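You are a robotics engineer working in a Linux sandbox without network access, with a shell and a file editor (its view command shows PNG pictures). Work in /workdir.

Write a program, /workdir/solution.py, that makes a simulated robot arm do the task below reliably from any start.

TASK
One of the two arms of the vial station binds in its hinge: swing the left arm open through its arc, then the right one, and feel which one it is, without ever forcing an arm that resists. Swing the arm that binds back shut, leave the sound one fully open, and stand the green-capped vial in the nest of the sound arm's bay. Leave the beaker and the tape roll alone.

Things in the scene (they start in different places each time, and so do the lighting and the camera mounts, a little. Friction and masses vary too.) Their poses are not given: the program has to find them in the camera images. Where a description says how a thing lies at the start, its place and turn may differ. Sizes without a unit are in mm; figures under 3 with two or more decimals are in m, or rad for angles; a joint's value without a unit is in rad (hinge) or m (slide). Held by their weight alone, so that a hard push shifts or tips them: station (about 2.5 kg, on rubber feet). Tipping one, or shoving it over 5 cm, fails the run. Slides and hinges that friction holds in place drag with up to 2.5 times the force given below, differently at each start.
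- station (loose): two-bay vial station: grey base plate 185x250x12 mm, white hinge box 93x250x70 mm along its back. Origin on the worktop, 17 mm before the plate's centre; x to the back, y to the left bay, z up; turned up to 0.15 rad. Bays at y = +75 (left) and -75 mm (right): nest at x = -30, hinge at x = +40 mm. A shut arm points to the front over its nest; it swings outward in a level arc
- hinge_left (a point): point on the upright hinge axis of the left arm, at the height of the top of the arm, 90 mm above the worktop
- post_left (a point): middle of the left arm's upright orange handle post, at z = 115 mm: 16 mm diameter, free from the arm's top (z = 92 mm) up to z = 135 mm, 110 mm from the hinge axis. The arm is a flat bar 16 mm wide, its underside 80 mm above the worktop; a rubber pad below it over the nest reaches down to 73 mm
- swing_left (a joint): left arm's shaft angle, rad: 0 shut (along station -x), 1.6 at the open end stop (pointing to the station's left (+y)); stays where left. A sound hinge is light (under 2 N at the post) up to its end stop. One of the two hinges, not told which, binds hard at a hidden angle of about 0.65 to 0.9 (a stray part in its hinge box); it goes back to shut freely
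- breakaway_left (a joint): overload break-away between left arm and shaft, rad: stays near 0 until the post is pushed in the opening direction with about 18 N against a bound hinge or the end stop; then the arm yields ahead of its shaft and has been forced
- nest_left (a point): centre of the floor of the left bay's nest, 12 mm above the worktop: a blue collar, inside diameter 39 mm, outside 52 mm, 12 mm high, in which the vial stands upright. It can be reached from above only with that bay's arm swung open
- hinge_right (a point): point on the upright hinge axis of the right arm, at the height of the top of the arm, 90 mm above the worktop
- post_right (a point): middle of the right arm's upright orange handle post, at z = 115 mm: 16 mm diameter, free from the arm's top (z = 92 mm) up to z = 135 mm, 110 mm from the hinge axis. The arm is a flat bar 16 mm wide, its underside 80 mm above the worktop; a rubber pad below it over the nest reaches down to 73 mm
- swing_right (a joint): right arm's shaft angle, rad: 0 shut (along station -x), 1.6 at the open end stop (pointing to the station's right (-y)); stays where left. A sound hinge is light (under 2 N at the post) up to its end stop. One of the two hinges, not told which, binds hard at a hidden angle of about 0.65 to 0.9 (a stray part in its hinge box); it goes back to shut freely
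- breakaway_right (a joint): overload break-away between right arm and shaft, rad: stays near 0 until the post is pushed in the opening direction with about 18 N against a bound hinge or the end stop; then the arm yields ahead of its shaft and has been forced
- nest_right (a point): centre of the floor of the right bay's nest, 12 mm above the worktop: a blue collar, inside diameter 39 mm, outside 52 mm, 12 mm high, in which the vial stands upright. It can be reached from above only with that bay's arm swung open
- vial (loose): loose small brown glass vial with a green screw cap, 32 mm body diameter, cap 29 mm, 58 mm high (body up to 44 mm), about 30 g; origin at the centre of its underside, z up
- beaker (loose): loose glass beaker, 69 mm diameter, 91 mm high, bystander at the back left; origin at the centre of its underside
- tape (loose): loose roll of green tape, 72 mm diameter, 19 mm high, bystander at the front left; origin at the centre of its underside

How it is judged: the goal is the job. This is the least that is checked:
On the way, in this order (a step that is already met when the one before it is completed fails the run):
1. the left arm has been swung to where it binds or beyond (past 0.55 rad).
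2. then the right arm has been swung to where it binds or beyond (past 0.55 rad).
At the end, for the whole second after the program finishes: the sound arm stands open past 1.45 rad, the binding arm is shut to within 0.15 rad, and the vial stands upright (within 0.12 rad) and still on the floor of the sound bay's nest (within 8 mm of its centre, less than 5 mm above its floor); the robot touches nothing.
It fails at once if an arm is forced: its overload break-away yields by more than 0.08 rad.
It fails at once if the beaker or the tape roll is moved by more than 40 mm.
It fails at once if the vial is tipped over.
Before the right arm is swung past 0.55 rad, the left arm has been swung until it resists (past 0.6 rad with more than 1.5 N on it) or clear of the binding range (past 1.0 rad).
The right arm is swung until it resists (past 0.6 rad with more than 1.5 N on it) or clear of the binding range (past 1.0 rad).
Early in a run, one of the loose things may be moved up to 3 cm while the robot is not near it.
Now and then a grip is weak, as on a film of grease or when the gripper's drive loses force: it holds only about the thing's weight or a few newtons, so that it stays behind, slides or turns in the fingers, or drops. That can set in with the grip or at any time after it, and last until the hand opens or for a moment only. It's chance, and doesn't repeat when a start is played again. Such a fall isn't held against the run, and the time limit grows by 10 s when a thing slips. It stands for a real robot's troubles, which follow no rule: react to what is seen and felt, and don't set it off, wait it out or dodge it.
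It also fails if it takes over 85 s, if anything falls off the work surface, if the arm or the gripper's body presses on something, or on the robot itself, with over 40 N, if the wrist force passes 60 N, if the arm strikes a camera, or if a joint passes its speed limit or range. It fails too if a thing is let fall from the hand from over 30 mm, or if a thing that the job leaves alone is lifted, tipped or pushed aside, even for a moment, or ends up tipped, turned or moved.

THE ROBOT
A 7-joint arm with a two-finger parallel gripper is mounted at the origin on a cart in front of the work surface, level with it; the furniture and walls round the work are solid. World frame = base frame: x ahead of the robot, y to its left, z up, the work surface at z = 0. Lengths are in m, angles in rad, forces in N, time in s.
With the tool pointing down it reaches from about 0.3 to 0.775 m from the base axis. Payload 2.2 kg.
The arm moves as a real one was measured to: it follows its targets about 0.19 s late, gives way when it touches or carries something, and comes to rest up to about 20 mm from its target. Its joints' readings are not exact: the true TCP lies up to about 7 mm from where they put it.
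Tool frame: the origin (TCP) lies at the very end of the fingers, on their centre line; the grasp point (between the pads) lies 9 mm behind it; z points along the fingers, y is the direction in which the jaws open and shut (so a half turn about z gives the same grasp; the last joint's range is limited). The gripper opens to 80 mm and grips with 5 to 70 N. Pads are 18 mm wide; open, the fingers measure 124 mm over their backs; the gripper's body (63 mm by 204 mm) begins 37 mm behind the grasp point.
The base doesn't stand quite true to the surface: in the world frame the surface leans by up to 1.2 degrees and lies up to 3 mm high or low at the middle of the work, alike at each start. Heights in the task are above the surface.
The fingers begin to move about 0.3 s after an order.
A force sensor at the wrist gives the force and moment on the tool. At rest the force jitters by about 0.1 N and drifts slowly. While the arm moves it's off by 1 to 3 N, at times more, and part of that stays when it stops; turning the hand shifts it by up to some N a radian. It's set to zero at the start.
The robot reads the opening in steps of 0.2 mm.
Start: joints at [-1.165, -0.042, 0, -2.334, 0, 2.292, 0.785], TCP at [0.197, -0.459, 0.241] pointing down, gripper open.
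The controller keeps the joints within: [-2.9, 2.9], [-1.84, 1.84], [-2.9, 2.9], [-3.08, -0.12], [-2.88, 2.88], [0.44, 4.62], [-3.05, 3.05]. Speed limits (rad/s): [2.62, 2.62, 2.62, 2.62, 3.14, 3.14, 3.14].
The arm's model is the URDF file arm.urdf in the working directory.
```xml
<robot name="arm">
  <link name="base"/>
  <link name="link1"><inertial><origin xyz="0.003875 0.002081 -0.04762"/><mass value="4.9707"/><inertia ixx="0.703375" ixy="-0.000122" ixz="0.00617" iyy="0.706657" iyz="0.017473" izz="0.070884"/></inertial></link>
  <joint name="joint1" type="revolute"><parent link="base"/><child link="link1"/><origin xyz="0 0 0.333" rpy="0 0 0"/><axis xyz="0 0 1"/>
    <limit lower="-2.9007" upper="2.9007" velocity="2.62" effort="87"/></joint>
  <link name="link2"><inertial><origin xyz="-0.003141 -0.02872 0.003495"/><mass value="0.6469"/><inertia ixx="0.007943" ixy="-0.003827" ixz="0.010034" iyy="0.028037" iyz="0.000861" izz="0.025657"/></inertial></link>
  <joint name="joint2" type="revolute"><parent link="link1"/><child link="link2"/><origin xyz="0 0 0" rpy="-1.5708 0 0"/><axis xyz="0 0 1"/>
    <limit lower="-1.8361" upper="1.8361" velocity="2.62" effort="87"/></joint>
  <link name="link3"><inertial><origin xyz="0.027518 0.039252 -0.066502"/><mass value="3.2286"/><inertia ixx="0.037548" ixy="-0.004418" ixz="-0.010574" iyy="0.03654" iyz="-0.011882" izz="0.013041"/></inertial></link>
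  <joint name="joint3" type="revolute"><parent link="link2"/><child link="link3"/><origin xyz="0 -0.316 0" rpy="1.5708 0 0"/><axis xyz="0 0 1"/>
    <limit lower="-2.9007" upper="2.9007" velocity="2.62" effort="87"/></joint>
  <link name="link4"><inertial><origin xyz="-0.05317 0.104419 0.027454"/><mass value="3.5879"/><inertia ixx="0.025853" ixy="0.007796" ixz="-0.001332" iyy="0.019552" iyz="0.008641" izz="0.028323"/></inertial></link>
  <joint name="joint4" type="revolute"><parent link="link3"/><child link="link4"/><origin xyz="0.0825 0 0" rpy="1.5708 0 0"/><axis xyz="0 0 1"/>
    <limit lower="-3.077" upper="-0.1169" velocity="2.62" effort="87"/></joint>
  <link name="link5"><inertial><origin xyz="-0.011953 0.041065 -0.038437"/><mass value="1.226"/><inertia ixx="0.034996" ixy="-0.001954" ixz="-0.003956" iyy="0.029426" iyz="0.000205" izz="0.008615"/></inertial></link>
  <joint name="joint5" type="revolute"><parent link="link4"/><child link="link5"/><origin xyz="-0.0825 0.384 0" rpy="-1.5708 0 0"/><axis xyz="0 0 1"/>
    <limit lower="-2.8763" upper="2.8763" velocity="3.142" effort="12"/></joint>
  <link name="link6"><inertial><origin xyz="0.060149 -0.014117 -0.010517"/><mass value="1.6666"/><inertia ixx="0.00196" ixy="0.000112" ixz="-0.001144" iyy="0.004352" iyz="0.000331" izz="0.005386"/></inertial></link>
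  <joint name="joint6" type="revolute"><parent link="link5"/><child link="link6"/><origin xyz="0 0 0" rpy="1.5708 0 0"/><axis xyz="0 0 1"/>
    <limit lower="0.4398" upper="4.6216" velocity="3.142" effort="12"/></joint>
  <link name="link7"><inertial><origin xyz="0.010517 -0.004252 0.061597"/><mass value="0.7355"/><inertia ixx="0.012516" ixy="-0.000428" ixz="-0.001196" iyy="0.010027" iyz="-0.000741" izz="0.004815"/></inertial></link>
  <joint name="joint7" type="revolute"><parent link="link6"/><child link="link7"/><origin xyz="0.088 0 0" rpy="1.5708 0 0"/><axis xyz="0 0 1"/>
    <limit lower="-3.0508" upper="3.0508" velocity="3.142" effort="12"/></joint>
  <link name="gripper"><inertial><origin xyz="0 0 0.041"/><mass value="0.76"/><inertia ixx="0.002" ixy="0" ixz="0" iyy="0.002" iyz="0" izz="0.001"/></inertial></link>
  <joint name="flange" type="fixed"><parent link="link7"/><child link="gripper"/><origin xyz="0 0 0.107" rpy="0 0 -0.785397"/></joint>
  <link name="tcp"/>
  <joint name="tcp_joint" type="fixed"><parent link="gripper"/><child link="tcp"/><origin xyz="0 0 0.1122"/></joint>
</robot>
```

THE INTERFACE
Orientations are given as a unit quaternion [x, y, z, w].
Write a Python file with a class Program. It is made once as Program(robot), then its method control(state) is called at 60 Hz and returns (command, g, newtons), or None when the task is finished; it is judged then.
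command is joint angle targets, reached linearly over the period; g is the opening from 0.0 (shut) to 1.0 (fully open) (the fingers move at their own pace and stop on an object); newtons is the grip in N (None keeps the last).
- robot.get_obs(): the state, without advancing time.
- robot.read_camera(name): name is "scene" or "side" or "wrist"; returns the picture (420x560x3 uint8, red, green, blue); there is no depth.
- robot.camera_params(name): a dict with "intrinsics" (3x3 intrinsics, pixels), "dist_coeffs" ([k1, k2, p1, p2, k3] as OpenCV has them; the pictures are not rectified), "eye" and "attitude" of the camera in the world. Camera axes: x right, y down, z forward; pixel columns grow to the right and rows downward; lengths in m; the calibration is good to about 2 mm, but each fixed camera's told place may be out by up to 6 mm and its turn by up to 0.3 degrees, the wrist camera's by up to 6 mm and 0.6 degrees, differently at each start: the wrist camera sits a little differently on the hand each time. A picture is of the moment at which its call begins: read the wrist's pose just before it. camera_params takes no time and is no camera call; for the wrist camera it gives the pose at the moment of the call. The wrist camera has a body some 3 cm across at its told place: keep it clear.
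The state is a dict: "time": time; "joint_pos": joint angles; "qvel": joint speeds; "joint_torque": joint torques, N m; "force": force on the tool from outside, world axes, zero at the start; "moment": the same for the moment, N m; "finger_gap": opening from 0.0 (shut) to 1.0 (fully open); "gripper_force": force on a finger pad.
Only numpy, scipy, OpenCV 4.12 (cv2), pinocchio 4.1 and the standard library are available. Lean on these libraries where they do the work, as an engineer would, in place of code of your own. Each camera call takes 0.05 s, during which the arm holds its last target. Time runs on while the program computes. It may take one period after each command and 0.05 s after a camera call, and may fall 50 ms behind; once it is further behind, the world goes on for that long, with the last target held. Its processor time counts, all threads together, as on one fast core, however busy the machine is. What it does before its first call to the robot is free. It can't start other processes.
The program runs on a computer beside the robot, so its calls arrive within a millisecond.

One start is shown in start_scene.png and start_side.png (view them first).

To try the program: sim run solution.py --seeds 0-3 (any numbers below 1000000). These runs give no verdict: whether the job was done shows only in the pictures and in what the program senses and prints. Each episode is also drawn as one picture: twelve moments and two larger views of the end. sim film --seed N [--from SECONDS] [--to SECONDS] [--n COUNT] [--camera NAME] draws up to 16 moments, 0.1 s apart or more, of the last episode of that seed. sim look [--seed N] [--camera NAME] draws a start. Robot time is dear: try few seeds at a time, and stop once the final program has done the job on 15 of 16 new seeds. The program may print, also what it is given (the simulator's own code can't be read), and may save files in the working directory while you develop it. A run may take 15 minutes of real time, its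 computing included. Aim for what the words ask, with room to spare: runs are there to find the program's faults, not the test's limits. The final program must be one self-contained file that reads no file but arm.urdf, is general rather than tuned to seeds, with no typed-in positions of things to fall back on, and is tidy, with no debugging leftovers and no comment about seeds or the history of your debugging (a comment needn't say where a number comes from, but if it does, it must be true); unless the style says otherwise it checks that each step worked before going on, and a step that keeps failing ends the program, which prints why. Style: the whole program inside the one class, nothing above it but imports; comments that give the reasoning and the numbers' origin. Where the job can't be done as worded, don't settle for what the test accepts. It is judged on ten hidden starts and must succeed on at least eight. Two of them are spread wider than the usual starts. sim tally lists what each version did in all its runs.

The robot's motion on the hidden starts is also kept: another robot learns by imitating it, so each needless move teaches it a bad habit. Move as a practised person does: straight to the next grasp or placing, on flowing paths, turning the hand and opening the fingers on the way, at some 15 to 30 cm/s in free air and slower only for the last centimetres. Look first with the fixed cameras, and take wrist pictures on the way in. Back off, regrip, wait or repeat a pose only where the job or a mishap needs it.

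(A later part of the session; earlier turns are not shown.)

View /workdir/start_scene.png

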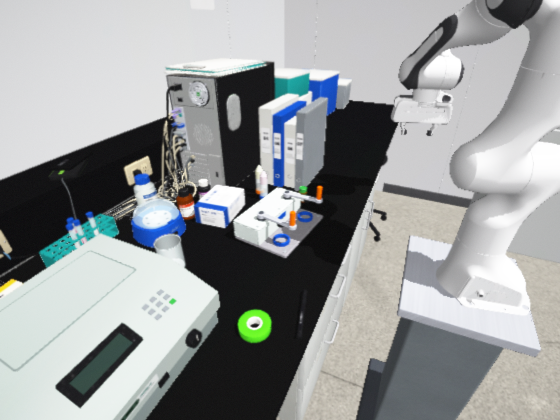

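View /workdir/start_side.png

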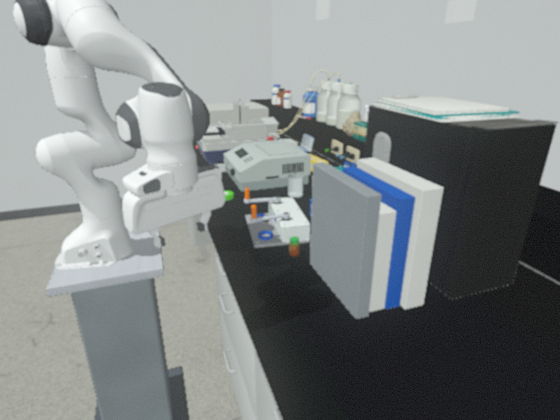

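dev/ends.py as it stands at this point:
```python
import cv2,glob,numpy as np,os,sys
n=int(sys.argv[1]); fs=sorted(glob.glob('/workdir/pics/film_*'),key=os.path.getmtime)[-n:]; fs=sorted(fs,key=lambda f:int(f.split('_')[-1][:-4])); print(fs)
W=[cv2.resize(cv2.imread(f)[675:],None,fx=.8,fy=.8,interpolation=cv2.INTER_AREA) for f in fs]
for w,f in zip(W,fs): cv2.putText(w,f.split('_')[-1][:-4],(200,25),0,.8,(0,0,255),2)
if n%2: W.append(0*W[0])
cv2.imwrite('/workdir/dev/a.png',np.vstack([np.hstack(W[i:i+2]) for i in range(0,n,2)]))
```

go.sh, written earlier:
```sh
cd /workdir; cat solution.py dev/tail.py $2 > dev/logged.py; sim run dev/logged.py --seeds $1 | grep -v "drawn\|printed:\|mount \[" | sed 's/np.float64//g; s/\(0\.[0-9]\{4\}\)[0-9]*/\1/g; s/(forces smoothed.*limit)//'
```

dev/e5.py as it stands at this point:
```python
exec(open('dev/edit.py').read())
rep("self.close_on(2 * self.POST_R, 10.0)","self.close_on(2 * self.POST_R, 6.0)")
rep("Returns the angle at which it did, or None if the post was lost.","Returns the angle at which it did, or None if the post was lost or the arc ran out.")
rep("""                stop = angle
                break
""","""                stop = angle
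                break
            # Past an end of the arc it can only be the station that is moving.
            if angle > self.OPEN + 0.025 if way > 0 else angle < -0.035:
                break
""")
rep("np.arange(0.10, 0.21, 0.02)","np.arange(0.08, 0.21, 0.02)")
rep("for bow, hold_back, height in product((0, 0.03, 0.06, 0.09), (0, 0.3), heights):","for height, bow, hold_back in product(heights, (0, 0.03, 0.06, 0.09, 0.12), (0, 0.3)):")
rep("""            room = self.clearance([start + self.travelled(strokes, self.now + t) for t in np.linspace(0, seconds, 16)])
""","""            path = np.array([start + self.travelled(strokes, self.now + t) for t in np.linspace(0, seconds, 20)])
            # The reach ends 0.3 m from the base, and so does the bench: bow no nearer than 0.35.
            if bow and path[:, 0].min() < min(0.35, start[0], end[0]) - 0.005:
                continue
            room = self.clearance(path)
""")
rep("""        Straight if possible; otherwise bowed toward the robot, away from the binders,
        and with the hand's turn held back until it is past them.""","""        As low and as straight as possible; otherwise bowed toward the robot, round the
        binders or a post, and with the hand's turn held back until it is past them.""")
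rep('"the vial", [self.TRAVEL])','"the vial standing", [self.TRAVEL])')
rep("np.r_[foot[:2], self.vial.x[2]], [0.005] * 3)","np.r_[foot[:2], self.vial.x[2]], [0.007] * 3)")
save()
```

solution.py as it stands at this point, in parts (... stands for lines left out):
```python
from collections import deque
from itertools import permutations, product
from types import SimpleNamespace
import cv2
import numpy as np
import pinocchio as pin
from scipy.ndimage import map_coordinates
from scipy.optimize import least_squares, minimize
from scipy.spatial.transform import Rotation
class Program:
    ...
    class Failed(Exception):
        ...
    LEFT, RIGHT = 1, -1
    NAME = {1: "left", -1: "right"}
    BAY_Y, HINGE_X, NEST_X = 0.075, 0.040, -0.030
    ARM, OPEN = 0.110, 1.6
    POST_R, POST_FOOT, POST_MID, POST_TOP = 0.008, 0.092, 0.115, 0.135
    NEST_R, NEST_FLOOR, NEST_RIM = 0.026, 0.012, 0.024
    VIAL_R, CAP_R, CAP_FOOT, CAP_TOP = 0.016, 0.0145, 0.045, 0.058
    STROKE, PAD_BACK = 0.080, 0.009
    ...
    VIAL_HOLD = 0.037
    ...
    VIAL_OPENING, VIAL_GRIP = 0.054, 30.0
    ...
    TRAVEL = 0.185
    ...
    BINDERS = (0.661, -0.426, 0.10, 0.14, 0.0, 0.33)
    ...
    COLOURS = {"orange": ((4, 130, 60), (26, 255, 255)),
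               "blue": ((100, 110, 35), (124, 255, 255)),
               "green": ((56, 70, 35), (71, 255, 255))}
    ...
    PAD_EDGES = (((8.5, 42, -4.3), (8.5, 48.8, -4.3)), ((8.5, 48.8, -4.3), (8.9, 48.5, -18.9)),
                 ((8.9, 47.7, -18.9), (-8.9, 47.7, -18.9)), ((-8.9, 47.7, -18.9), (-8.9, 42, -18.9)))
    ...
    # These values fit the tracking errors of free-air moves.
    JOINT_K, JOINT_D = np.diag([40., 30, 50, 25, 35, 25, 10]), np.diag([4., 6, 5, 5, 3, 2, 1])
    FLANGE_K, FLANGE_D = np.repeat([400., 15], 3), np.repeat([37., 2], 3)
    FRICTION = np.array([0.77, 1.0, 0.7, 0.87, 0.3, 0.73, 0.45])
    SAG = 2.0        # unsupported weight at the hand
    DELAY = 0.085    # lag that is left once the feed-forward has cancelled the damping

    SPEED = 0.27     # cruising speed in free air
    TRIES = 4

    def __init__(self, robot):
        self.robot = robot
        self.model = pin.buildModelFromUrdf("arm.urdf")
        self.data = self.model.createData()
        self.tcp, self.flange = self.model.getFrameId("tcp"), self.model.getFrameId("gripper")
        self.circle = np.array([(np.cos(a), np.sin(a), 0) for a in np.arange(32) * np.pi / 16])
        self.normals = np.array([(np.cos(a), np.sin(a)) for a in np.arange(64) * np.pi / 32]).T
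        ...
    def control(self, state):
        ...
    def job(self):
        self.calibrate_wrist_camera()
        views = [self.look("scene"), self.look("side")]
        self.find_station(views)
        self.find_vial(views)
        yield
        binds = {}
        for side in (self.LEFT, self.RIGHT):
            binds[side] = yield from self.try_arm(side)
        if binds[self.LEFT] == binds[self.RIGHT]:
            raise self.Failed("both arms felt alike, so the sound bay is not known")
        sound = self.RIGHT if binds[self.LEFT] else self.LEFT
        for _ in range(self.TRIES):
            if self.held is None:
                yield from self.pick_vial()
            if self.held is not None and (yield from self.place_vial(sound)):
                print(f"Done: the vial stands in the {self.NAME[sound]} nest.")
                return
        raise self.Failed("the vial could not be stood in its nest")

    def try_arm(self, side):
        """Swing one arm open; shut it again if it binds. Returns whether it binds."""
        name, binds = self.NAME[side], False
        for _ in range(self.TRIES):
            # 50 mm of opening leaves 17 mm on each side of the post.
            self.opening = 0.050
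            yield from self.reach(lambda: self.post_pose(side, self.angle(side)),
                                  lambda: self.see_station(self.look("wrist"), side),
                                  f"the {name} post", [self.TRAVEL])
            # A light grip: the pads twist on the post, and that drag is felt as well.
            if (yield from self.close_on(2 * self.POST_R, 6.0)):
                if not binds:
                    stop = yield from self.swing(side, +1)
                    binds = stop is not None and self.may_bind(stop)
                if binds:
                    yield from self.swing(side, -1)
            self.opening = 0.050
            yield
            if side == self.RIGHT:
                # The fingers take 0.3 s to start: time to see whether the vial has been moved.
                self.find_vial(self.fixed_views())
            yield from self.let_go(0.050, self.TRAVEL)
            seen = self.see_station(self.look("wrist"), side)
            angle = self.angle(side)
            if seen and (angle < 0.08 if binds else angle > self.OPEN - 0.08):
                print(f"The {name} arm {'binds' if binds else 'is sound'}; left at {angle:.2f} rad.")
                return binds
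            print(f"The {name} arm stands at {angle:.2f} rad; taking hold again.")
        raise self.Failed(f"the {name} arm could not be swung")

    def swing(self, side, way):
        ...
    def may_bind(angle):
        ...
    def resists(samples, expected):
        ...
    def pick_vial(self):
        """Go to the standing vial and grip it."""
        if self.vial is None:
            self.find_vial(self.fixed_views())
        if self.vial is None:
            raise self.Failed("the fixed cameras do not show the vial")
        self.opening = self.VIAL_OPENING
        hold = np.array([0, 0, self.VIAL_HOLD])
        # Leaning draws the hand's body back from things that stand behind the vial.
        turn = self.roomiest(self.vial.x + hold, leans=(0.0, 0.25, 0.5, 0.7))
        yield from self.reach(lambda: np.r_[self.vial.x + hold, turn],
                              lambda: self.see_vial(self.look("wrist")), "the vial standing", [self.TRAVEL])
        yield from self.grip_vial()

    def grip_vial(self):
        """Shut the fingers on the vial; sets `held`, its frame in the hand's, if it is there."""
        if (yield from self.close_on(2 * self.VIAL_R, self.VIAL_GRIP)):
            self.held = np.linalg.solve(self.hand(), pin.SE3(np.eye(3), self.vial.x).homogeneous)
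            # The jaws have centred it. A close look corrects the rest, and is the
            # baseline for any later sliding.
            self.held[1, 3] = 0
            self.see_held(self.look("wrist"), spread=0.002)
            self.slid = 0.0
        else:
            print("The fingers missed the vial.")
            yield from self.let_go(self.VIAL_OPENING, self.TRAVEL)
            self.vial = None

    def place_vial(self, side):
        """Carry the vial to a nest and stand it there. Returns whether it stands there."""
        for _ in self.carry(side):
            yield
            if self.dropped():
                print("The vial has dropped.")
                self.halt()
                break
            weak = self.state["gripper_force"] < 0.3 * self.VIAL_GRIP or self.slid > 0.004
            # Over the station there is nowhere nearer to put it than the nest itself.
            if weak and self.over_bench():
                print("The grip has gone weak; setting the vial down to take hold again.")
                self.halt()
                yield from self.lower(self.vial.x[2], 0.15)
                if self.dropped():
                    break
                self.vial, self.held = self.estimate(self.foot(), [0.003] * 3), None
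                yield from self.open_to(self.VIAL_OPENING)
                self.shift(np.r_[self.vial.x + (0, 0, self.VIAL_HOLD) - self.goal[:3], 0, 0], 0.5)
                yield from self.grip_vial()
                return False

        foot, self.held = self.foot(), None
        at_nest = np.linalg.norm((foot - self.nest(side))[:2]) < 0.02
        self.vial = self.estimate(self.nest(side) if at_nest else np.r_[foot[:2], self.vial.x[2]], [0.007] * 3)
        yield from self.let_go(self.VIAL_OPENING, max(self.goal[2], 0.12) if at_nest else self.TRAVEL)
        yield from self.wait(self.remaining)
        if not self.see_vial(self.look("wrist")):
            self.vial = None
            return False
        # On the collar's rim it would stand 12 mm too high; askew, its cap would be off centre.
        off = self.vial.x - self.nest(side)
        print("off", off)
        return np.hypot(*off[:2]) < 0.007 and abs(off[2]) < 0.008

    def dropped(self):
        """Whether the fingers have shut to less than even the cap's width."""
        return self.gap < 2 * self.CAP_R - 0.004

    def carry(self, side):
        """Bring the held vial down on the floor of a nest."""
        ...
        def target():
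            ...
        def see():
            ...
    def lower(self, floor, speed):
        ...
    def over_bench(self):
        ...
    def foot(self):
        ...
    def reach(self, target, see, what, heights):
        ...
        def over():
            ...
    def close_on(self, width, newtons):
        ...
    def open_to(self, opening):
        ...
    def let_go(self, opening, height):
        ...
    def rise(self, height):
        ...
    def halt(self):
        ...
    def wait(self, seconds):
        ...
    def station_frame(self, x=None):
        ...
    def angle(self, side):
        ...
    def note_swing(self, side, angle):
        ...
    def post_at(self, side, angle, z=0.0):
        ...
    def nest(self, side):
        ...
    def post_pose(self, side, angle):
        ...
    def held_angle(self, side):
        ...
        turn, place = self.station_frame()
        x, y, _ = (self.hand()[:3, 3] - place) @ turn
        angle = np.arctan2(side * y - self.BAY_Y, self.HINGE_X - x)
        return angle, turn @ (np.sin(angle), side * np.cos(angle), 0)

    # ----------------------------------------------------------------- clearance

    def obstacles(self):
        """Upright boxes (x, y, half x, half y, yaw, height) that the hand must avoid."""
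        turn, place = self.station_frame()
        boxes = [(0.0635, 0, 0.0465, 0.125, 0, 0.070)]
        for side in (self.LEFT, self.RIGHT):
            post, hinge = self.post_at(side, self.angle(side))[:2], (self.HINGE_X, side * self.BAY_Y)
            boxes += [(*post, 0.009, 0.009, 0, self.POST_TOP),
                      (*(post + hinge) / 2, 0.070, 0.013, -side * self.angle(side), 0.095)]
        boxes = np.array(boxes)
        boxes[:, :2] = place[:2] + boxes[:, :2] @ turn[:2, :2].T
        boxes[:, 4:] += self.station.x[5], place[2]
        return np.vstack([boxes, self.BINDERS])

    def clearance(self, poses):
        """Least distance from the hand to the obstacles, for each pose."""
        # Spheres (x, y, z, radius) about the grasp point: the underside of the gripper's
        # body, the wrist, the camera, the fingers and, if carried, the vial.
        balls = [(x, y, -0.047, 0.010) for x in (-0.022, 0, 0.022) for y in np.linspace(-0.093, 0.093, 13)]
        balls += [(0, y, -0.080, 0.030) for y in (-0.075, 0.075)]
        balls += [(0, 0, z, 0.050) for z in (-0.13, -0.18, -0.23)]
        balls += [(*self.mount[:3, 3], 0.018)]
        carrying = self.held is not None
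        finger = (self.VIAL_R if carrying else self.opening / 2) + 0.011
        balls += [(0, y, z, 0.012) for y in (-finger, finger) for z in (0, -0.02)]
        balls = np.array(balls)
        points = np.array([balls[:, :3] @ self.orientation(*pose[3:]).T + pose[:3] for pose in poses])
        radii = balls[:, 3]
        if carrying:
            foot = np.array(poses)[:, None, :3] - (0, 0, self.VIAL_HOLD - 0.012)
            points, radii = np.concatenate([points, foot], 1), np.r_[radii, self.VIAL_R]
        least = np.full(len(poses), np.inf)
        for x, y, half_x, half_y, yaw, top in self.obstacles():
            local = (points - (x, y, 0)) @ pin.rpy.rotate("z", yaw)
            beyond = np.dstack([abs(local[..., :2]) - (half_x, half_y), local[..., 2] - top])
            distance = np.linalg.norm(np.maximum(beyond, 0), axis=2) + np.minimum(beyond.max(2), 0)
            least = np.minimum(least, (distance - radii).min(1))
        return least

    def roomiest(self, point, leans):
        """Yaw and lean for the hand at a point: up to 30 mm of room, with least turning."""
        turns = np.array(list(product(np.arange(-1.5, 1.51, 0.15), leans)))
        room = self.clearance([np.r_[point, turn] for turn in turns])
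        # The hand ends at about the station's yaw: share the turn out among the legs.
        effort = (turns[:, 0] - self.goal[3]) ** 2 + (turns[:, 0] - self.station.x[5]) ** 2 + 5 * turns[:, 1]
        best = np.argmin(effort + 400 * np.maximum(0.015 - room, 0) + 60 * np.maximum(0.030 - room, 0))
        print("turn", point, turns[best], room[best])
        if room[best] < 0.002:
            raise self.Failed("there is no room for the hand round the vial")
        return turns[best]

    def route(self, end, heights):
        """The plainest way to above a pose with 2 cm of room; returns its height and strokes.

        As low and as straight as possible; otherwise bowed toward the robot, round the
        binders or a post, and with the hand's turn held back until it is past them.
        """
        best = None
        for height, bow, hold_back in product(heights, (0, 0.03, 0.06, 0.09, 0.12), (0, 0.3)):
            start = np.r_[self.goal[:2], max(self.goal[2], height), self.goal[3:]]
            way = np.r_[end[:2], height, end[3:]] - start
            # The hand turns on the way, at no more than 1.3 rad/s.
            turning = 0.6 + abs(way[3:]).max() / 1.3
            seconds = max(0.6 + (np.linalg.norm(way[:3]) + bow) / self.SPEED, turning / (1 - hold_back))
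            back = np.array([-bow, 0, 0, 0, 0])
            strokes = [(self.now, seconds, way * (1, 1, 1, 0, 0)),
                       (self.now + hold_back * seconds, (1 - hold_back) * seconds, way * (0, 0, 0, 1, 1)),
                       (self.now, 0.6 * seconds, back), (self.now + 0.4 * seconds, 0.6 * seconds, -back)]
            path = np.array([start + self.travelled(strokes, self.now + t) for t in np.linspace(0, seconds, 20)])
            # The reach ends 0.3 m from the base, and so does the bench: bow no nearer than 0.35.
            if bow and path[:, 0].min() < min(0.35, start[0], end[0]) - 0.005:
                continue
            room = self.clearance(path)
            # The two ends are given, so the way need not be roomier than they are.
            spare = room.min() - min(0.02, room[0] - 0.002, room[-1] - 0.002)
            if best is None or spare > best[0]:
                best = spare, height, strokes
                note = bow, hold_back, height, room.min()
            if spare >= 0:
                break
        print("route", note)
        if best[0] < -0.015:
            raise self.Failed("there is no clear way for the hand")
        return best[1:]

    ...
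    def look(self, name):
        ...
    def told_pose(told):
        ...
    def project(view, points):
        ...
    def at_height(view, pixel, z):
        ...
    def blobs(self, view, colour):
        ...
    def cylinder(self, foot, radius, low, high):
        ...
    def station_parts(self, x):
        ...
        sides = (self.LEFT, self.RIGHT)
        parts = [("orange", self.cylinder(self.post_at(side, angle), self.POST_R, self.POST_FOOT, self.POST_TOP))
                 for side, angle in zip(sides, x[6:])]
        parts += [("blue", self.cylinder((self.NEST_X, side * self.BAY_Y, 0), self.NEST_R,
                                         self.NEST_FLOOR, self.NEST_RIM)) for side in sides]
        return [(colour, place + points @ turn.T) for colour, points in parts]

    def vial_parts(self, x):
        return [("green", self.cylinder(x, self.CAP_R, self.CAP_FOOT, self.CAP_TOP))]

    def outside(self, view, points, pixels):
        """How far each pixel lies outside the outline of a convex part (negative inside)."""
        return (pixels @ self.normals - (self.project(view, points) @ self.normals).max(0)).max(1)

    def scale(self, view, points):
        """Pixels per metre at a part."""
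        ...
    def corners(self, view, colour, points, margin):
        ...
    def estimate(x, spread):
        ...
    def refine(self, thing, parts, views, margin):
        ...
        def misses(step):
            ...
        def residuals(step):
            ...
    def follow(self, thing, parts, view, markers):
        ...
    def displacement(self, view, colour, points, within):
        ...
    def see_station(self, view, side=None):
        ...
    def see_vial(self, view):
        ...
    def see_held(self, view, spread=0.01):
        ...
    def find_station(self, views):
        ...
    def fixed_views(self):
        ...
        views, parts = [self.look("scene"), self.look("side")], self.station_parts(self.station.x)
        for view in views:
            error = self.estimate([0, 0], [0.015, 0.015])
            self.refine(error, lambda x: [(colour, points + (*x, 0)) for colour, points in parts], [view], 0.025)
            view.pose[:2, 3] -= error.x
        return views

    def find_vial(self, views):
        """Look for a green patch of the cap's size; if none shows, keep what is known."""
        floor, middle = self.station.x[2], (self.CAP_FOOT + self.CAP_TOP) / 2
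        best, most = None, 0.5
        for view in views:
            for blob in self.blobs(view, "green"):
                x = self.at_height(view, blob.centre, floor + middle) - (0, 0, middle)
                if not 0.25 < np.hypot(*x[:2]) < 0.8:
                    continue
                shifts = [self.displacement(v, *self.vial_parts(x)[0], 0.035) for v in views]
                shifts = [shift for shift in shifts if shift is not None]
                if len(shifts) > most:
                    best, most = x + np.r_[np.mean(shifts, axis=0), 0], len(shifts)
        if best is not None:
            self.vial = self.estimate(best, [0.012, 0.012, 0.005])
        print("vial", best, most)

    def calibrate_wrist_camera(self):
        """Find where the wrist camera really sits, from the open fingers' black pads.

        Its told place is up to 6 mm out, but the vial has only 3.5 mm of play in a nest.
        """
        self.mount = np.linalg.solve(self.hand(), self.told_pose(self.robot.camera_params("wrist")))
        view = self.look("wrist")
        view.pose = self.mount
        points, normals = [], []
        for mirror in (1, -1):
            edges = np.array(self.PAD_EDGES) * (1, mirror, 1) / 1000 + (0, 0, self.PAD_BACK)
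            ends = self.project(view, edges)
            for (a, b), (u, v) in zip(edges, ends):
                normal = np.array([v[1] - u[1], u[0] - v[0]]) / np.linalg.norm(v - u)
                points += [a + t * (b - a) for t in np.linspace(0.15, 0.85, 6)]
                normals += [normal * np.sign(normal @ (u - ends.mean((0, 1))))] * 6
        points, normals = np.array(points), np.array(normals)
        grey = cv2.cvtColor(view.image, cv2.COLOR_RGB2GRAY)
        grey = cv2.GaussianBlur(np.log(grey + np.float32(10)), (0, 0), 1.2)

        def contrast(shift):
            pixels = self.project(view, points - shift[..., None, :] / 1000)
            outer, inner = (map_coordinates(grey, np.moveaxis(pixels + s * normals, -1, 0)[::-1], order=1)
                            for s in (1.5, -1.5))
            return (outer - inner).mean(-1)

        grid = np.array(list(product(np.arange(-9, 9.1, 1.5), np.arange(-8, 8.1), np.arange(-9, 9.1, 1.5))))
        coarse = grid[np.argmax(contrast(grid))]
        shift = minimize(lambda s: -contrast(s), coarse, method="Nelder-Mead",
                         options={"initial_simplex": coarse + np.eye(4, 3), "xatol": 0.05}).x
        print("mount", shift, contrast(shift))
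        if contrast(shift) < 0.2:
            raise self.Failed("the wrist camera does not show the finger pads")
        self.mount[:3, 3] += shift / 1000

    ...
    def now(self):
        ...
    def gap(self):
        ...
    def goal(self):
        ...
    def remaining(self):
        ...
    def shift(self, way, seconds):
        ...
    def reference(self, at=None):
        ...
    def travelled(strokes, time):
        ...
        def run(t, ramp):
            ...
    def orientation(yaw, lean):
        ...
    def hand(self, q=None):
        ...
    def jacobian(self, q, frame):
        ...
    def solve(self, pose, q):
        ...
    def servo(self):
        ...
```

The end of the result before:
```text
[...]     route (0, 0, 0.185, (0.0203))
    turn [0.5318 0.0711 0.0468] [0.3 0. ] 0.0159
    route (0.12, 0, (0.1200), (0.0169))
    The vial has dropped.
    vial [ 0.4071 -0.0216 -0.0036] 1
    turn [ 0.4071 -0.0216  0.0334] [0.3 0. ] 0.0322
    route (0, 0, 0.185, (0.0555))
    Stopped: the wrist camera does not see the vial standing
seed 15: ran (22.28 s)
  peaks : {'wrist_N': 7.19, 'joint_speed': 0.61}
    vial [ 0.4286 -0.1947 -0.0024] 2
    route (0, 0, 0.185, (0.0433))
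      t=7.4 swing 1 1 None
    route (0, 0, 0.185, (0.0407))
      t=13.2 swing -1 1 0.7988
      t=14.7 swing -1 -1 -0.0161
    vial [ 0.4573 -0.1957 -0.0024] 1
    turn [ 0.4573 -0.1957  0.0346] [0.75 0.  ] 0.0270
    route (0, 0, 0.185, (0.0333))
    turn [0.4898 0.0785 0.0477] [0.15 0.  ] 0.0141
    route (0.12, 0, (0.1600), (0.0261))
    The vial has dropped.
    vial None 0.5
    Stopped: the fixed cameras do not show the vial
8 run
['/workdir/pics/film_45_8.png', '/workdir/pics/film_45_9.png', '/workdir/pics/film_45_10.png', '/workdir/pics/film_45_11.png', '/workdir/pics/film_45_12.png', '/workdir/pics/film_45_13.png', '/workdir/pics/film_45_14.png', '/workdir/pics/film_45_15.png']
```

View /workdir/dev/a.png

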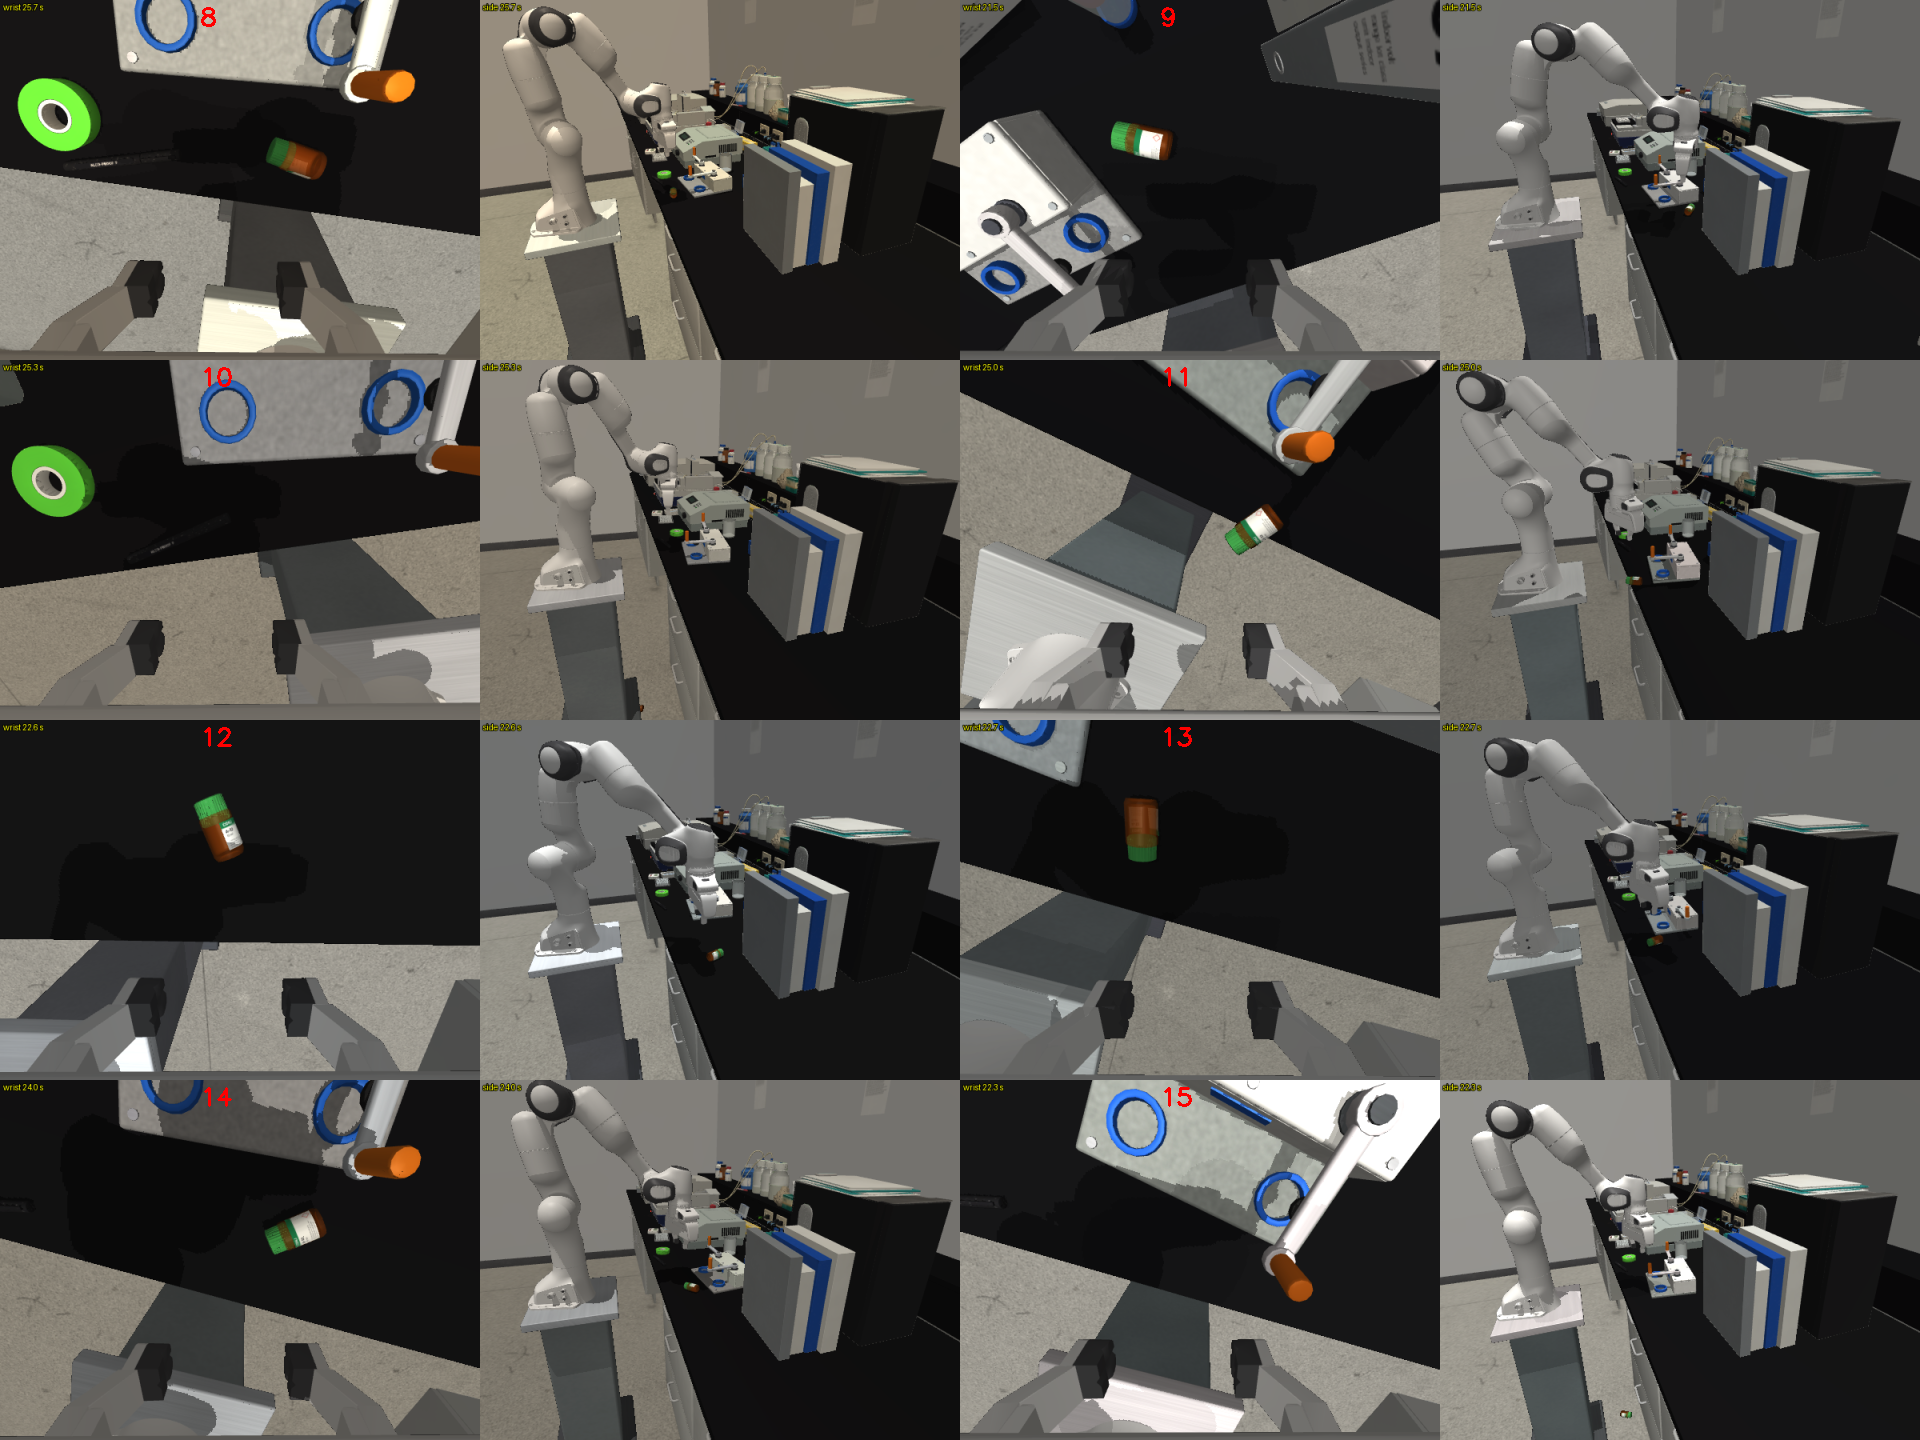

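```bash
cd /workdir; cat > dev/e6.py <<'E'
exec(open('dev/edit.py').read())
rep("for height, bow, hold_back in product(heights, (0, 0.03, 0.06, 0.09, 0.12), (0, 0.3)):",
"options = product(heights, (0, 0.03, 0.06, 0.09, 0.12), (0, 0.3))\n        for height, bow, hold_back in sorted(options, key=lambda option: np.dot(option, (1, 0.6, 0.05))):")
rep("""            # The hand turns on the way, at no more than 1.3 rad/s.
            turning = 0.6 + abs(way[3:]).max() / 1.3
""","""            turning = 0.6 + max(abs(way[3:]) / self.TURN_RATES)
""")
rep("    SPEED = 0.27     # cruising speed in free air\n","    SPEED = 0.27     # cruising speed in free air\n    # Rates of yaw and lean on the way; leaning asks more of the joints.\n    TURN_RATES = (1.3, 0.7)\n")
between('        """Go to the standing vial','        self.opening = self.VIAL_OPENING\n        hold','''        """Go to the vial and grip it; if it has fallen over, stand it up first."""
        if self.vial is None:
            self.search_vial()
        if self.lying():
            yield from self.stand_up()
            return
''')
rep('"the vial standing", [self.TRAVEL])','"the vial", [self.TRAVEL])')
rep("pin.SE3(np.eye(3), self.vial.x).homogeneous)","self.vial_frame(self.vial.x))")
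rep('''    def dropped(self):''','''    def stand_up(self):
        """Grip the lying vial with a leaning hand, tip it upright and put it on the bench."""
        print("The vial lies on its side; standing it up.")
        self.opening = self.VIAL_OPENING
        floor = self.vial.x[2] - self.VIAL_R
        offset, lean, end = self.plan_stand_up(floor)
        yield from self.reach(lambda: self.lying_pose(offset, lean),
                              lambda: self.see_vial(self.look("wrist")), "the lying vial", [self.TRAVEL])
        gripped = yield from self.close_on(2 * self.VIAL_R, self.VIAL_GRIP)
        if gripped:
            self.held = np.linalg.solve(self.hand(), self.vial_frame(self.vial.x))
            self.held[1, 3] = 0
            yield from self.reach(lambda: end, lambda: True, "the bench", [self.TRAVEL])
            yield from self.lower(floor, 0.035)
        stands = gripped and not self.dropped()
        self.vial, self.held = self.estimate(self.foot(), [0.005] * 3) if stands else None, None
        yield from self.let_go(self.VIAL_OPENING, self.TRAVEL)

    def lying_pose(self, offset, lean):
        """Hand pose across the lying vial's middle, 3 mm high to keep the tips off the bench."""
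        middle = (self.vial_frame(self.vial.x) @ (0, 0, self.CAP_TOP / 2, 1))[:3]
        return np.r_[middle + (0, 0, 0.003), self.vial.x[3] + offset, lean]

    def plan_stand_up(self, floor):
        """Returns the grip's yaw offset and lean, and the pose above the bench to end in.

        The hand starts leaning toward the cap and tips a quarter turn about the jaws.
        """
        def raised(pose):
            return np.r_[pose[:2], self.TRAVEL, pose[3:]]

        # Places to stand it: where it lies, or on the free bench to the station's right.
        turn, place = self.station_frame()
        spots = [self.vial.x[:2]] + [(place + turn @ (x, y, 0))[:2]
                                     for x in (-0.04, -0.08, -0.12) for y in (-0.24, -0.32)]
        for tilt, half_turns in product((0.7, 0.85, 0.55), (0, 1, -1)):
            way = 1 if half_turns else -1
            grip = self.lying_pose(half_turns * np.pi, way * tilt)
            approach = [self.goal, raised(grip), grip, raised(grip)]
            if self.clearance([grip], ground=True)[0] < 0.004 or not self.can_follow(approach):
                continue
            ends = np.array([np.r_[spot, floor + self.CAP_TOP / 2, yaw, grip[4] - way * np.pi / 2]
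                             for spot in spots for yaw in np.arange(-2.4, 2.5, 0.4) if spot[0] > 0.37])
            ends = ends[self.clearance(ends, ground=True) > 0.012]
            for end in sorted(ends, key=lambda end: np.linalg.norm((end - grip)[:4] * (10, 10, 0, 1)))[:15]:
                if self.can_follow(approach + [raised(end), end, raised(end), raised(end) * (1, 1, 1, 0, 0)]):
                    print("standup", grip, end)
                    return half_turns * np.pi, grip[4], end + (0, 0, 0.02, 0, 0)
        raise self.Failed("the fallen vial lies where the hand cannot stand it up")

    def dropped(self):''')
rep("    def obstacles(self):","    def obstacles(self, ground):")
rep("        boxes = [(0.0635, 0, 0.0465, 0.125, 0, 0.070)]\n","""        boxes = [(0.0635, 0, 0.0465, 0.125, 0, 0.070)]    # the hinge box
        if ground:    # the plate, up to its collars' rims, and the bench
            boxes += [(0.017, 0, 0.0925, 0.125, 0, self.NEST_RIM), (0, 0, 1, 1, 0, 0)]
""")
rep("def clearance(self, poses):","def clearance(self, poses, ground=False):")
rep("in self.obstacles():","in self.obstacles(ground):")
rep('''    def roomiest(self''','''    def can_follow(self, poses):
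        """Whether the joints can take the hand through these poses at its usual rates."""
        q, step, wrist = self.q_ref, 0.06, self.model.getJointId("joint6")
        for start, end in zip(poses, poses[1:]):
            seconds = max(np.linalg.norm((end - start)[:3]) / self.SPEED, *abs(end - start)[3:] / self.TURN_RATES)
            for pose in np.linspace(start, end, int(seconds / step) + 2):
                q, before = self.solve(pose, q), q
                miss = self.hand(q)[:3] - np.c_[self.orientation(*pose[3:]), pose[:3]]
                x, y, z = self.data.oMi[wrist].translation
                # The wrist, some 6 cm in radius, must clear the robot's base and the bench.
                if (abs(miss).max() > 0.02 or np.hypot(x, y) < 0.21 or z < 0.08
                        or np.any(abs(q - before) > 0.7 * self.model.velocityLimit * step)):
                    return False
        return True

    def roomiest(self''')
between("    def vial_parts","    def outside",'''    def lying(self):
        return len(self.vial.x) == 4

    def vial_frame(self, x):
        """Standing, x is the vial's foot; lying, it is its cap's centre and the heading to it."""
        if len(x) == 3:
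            return pin.SE3(np.eye(3), x).homogeneous
        turn = pin.rpy.rpyToMatrix(0, np.pi / 2, x[3])
        return pin.SE3(turn, x[:3] - turn[:, 2] * (self.CAP_FOOT + self.CAP_TOP) / 2).homogeneous

    def vial_parts(self, x):
        """Only the cap is fitted: the body is see-through and half covered by a label."""
        frame = self.vial_frame(x)
        cap = self.cylinder(np.zeros(3), self.CAP_R, self.CAP_FOOT, self.CAP_TOP)
        return [("green", frame[:3, 3] + cap @ frame[:3, :3].T)]

''')
rep('''    def calibrate_wrist_camera''','''    def find_lying_vial(self, view):
        """Look for a cap at bench level, with the brown body to one side of it."""
        brown, most = cv2.inRange(view.hsv, *self.COLOURS["orange"]), 0.2
        body = np.vstack([self.cylinder(np.zeros(3), 0.6 * self.VIAL_R, z, z + 0.005)[::4]
                          for z in np.arange(0, 0.04, 0.01)])
        for blob in self.blobs(view, "green"):
            cap = self.at_height(view, blob.centre, self.station.x[2] + self.VIAL_R)
            if not 0.25 < np.hypot(*cap[:2]) < 0.8:
                continue
            guesses = np.array([np.r_[cap, heading] for heading in np.arange(-np.pi, np.pi, np.pi / 18)])
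            pixels = np.array([self.project(view, frame[:3, 3] + body @ frame[:3, :3].T)
                               for frame in map(self.vial_frame, guesses)])
            shares = map_coordinates(brown, pixels.T[::-1], order=0).mean(0) / 255
            guess = guesses[np.argmax(shares)]
            if shares.max() > most and self.displacement(view, *self.vial_parts(guess)[0], 0.01) is not None:
                self.vial, most = self.estimate(guess, [0.01, 0.01, 0.003, 0.2]), shares.max()
                print("lying", guess, most)

    def search_vial(self):
        """Find a vial that was lost, lying or standing. The wrist sees it best, if at all."""
        self.find_lying_vial(self.look("wrist"))
        views = self.fixed_views()
        if self.vial is None:
            self.find_vial(views, agreeing=2)
        for view in views:
            if self.vial is None:
                self.find_lying_vial(view)
        if self.vial is None:
            self.find_vial(views)
        if self.vial is None:
            raise self.Failed("no camera shows the vial")

    def calibrate_wrist_camera''')
rep("def find_vial(self, views):","def find_vial(self, views, agreeing=1):")
rep('"""Look for a green patch of the cap\'s size; if none shows, keep what is known."""','"""Look for the standing vial by a green patch of its cap\'s size; else keep what is known."""')
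rep("best, most = None, 0.5","best, most = None, agreeing - 1")
rep("""            self.vial = None
            return False
""","""            # It has fallen over or away: let it come to rest before searching.
            self.vial = None
            yield from self.wait(0.7)
            return False
""")
rep("        for _ in range(self.TRIES):\n            if self.held is None:","        # Standing a fallen vial up takes a round of its own.\n        for _ in range(self.TRIES + 2):\n            if self.held is None:")
save()
E
python3 dev/e6.py; bash dev/go.sh 8-9 dev/drop.py | grep -v "station \[\|arm \|held\|swing";bash dev/go.sh 12-14 dev/drop.py | grep -v "station \[\|arm \|held\|swing"; python3 dev/ends.py 5
```

View /workdir/dev/a.png

```text
seed 8: ran (27.97 s, 0.05 s of it while the program computed)
  peaks : {'wrist_N': 6.27, 'joint_speed': 0.59}
    vial [ 0.4649 -0.2178 -0.0021] 2
    route (0, 0, 0.185, (0.0425))
    route (0, 0, 0.185, (0.0420))
    vial [ 0.4815 -0.2132 -0.0029] 2
    turn [ 0.4815 -0.2132  0.0341] [0.15 0.  ] 0.0338
    route (0, 0, 0.185, (0.0334))
    turn [0.5034 0.2181 0.0454] [0.15 0.  ] 0.0159
    route (0, 0, (0.2), (0.0274))
    The grip has gone weak; setting the vial down to take hold again.
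    turn [0.5034 0.2181 0.0454] [0.15 0.  ] 0.0159
    route (0, 0, (0.2), (0.0277))
    foot [-0.0007  0.0012 -0.0016]
    off [ 0.0001 -0.0005 -0.0031]
    Done: the vial stands in the left nest.
    tag 1799218712633
seed 9: ran (22.22 s)
  peaks : {'wrist_N': 6.0, 'joint_speed': 0.6}
    vial [ 0.5072 -0.1934  0.0007] 1
    route (0, 0, 0.185, (0.0403))
    route (0, 0, 0.185, (0.0397))
    vial [ 0.5363 -0.1942 -0.0016] 1
    turn [ 0.5363 -0.1942  0.0354] [-0.45  0.  ] 0.0252
    route (0, 0, 0.185, (0.0305))
    turn [0.4906 0.1272 0.0458] [-0.  0.] 0.0156
    route (0, 0, (0.1600), (0.0229))
    The grip has gone weak; setting the vial down to take hold again.
    vial None 1
    vial None 0
    Stopped: no camera shows the vial
    tag 1799218712633
2 run
seed 12: ran (23.3 s)
  peaks : {'wrist_N': 5.35, 'joint_speed': 0.56}
    vial [ 0.41   -0.3192  0.0024] 1
    route (0, 0, 0.185, (0.0377))
    route (0, 0, 0.185, (0.0437))
    vial [ 0.4116 -0.3087 -0.0019] 2
    turn [ 0.4116 -0.3087  0.0351] [-0.  0.] 0.0520
    route (0, 0, 0.185, (0.0393))
    turn [0.5349 0.2384 0.0467] [-0.  0.] 0.0147
    route (0, 0, (0.2), (0.0270))
    The grip has gone weak; setting the vial down to take hold again.
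    lying [ 0.467  -0.2818  0.0149  0.3491] 0.5625
    The vial lies on its side; standing it up.
    Stopped: the fallen vial lies where the hand cannot stand it up
    tag 1799218828235
seed 13: ran (21.26 s, 0.31 s of it while the program computed)
  peaks : {'wrist_N': 6.24, 'joint_speed': 0.48}
    vial [ 0.4633 -0.1615 -0.0008] 1
    route (0, 0, 0.185, (0.0416))
    route (0, 0, 0.185, (0.0363))
    vial [ 0.4659 -0.1853 -0.0002] 2
    turn [ 0.4659 -0.1853  0.0368] [0.9 0. ] 0.0206
    route (0, 0, 0.185, (0.0288))
    turn [ 0.4905 -0.05    0.0442] [-0.  0.] 0.0178
    route (0.03, 0, (0.08), (0.0291))
    The grip has gone weak; setting the vial down to take hold again.
    vial None 1
    lying [ 0.4027 -0.1745  0.0103 -3.1416] 0.9843
    The vial lies on its side; standing it up.
    Stopped: the fallen vial lies where the hand cannot stand it up
    tag 1799218828065
seed 14: ran (22.23 s, 0.07 s of it while the program computed)
  peaks : {'wrist_N': 5.37, 'joint_speed': 0.59}
    vial None 0
    route (0, 0, 0.185, (0.0436))
    route (0, 0, 0.185, (0.0391))
    vial [ 0.5721 -0.2014 -0.0024] 1
    turn [ 0.5721 -0.2014  0.0346] [1.2 0. ] 0.0203
    route (0, 0, 0.185, (0.0203))
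    turn [0.5318 0.0711 0.0468] [0.3 0. ] 0.0159
    route (0, 0, (0.1600), (0.0156))
    The vial has dropped.
    vial None 1
    lying [ 0.5302 -0.2599  0.0109 -1.7453] 0.3437
    The vial lies on its side; standing it up.
    Stopped: the fallen vial lies where the hand cannot stand it up
    tag 1799218828104
3 run
['/workdir/pics/film_47_8.png', '/workdir/pics/film_47_9.png', '/workdir/pics/film_50_12.png', '/workdir/pics/film_50_13.png', '/workdir/pics/film_50_14.png']
```

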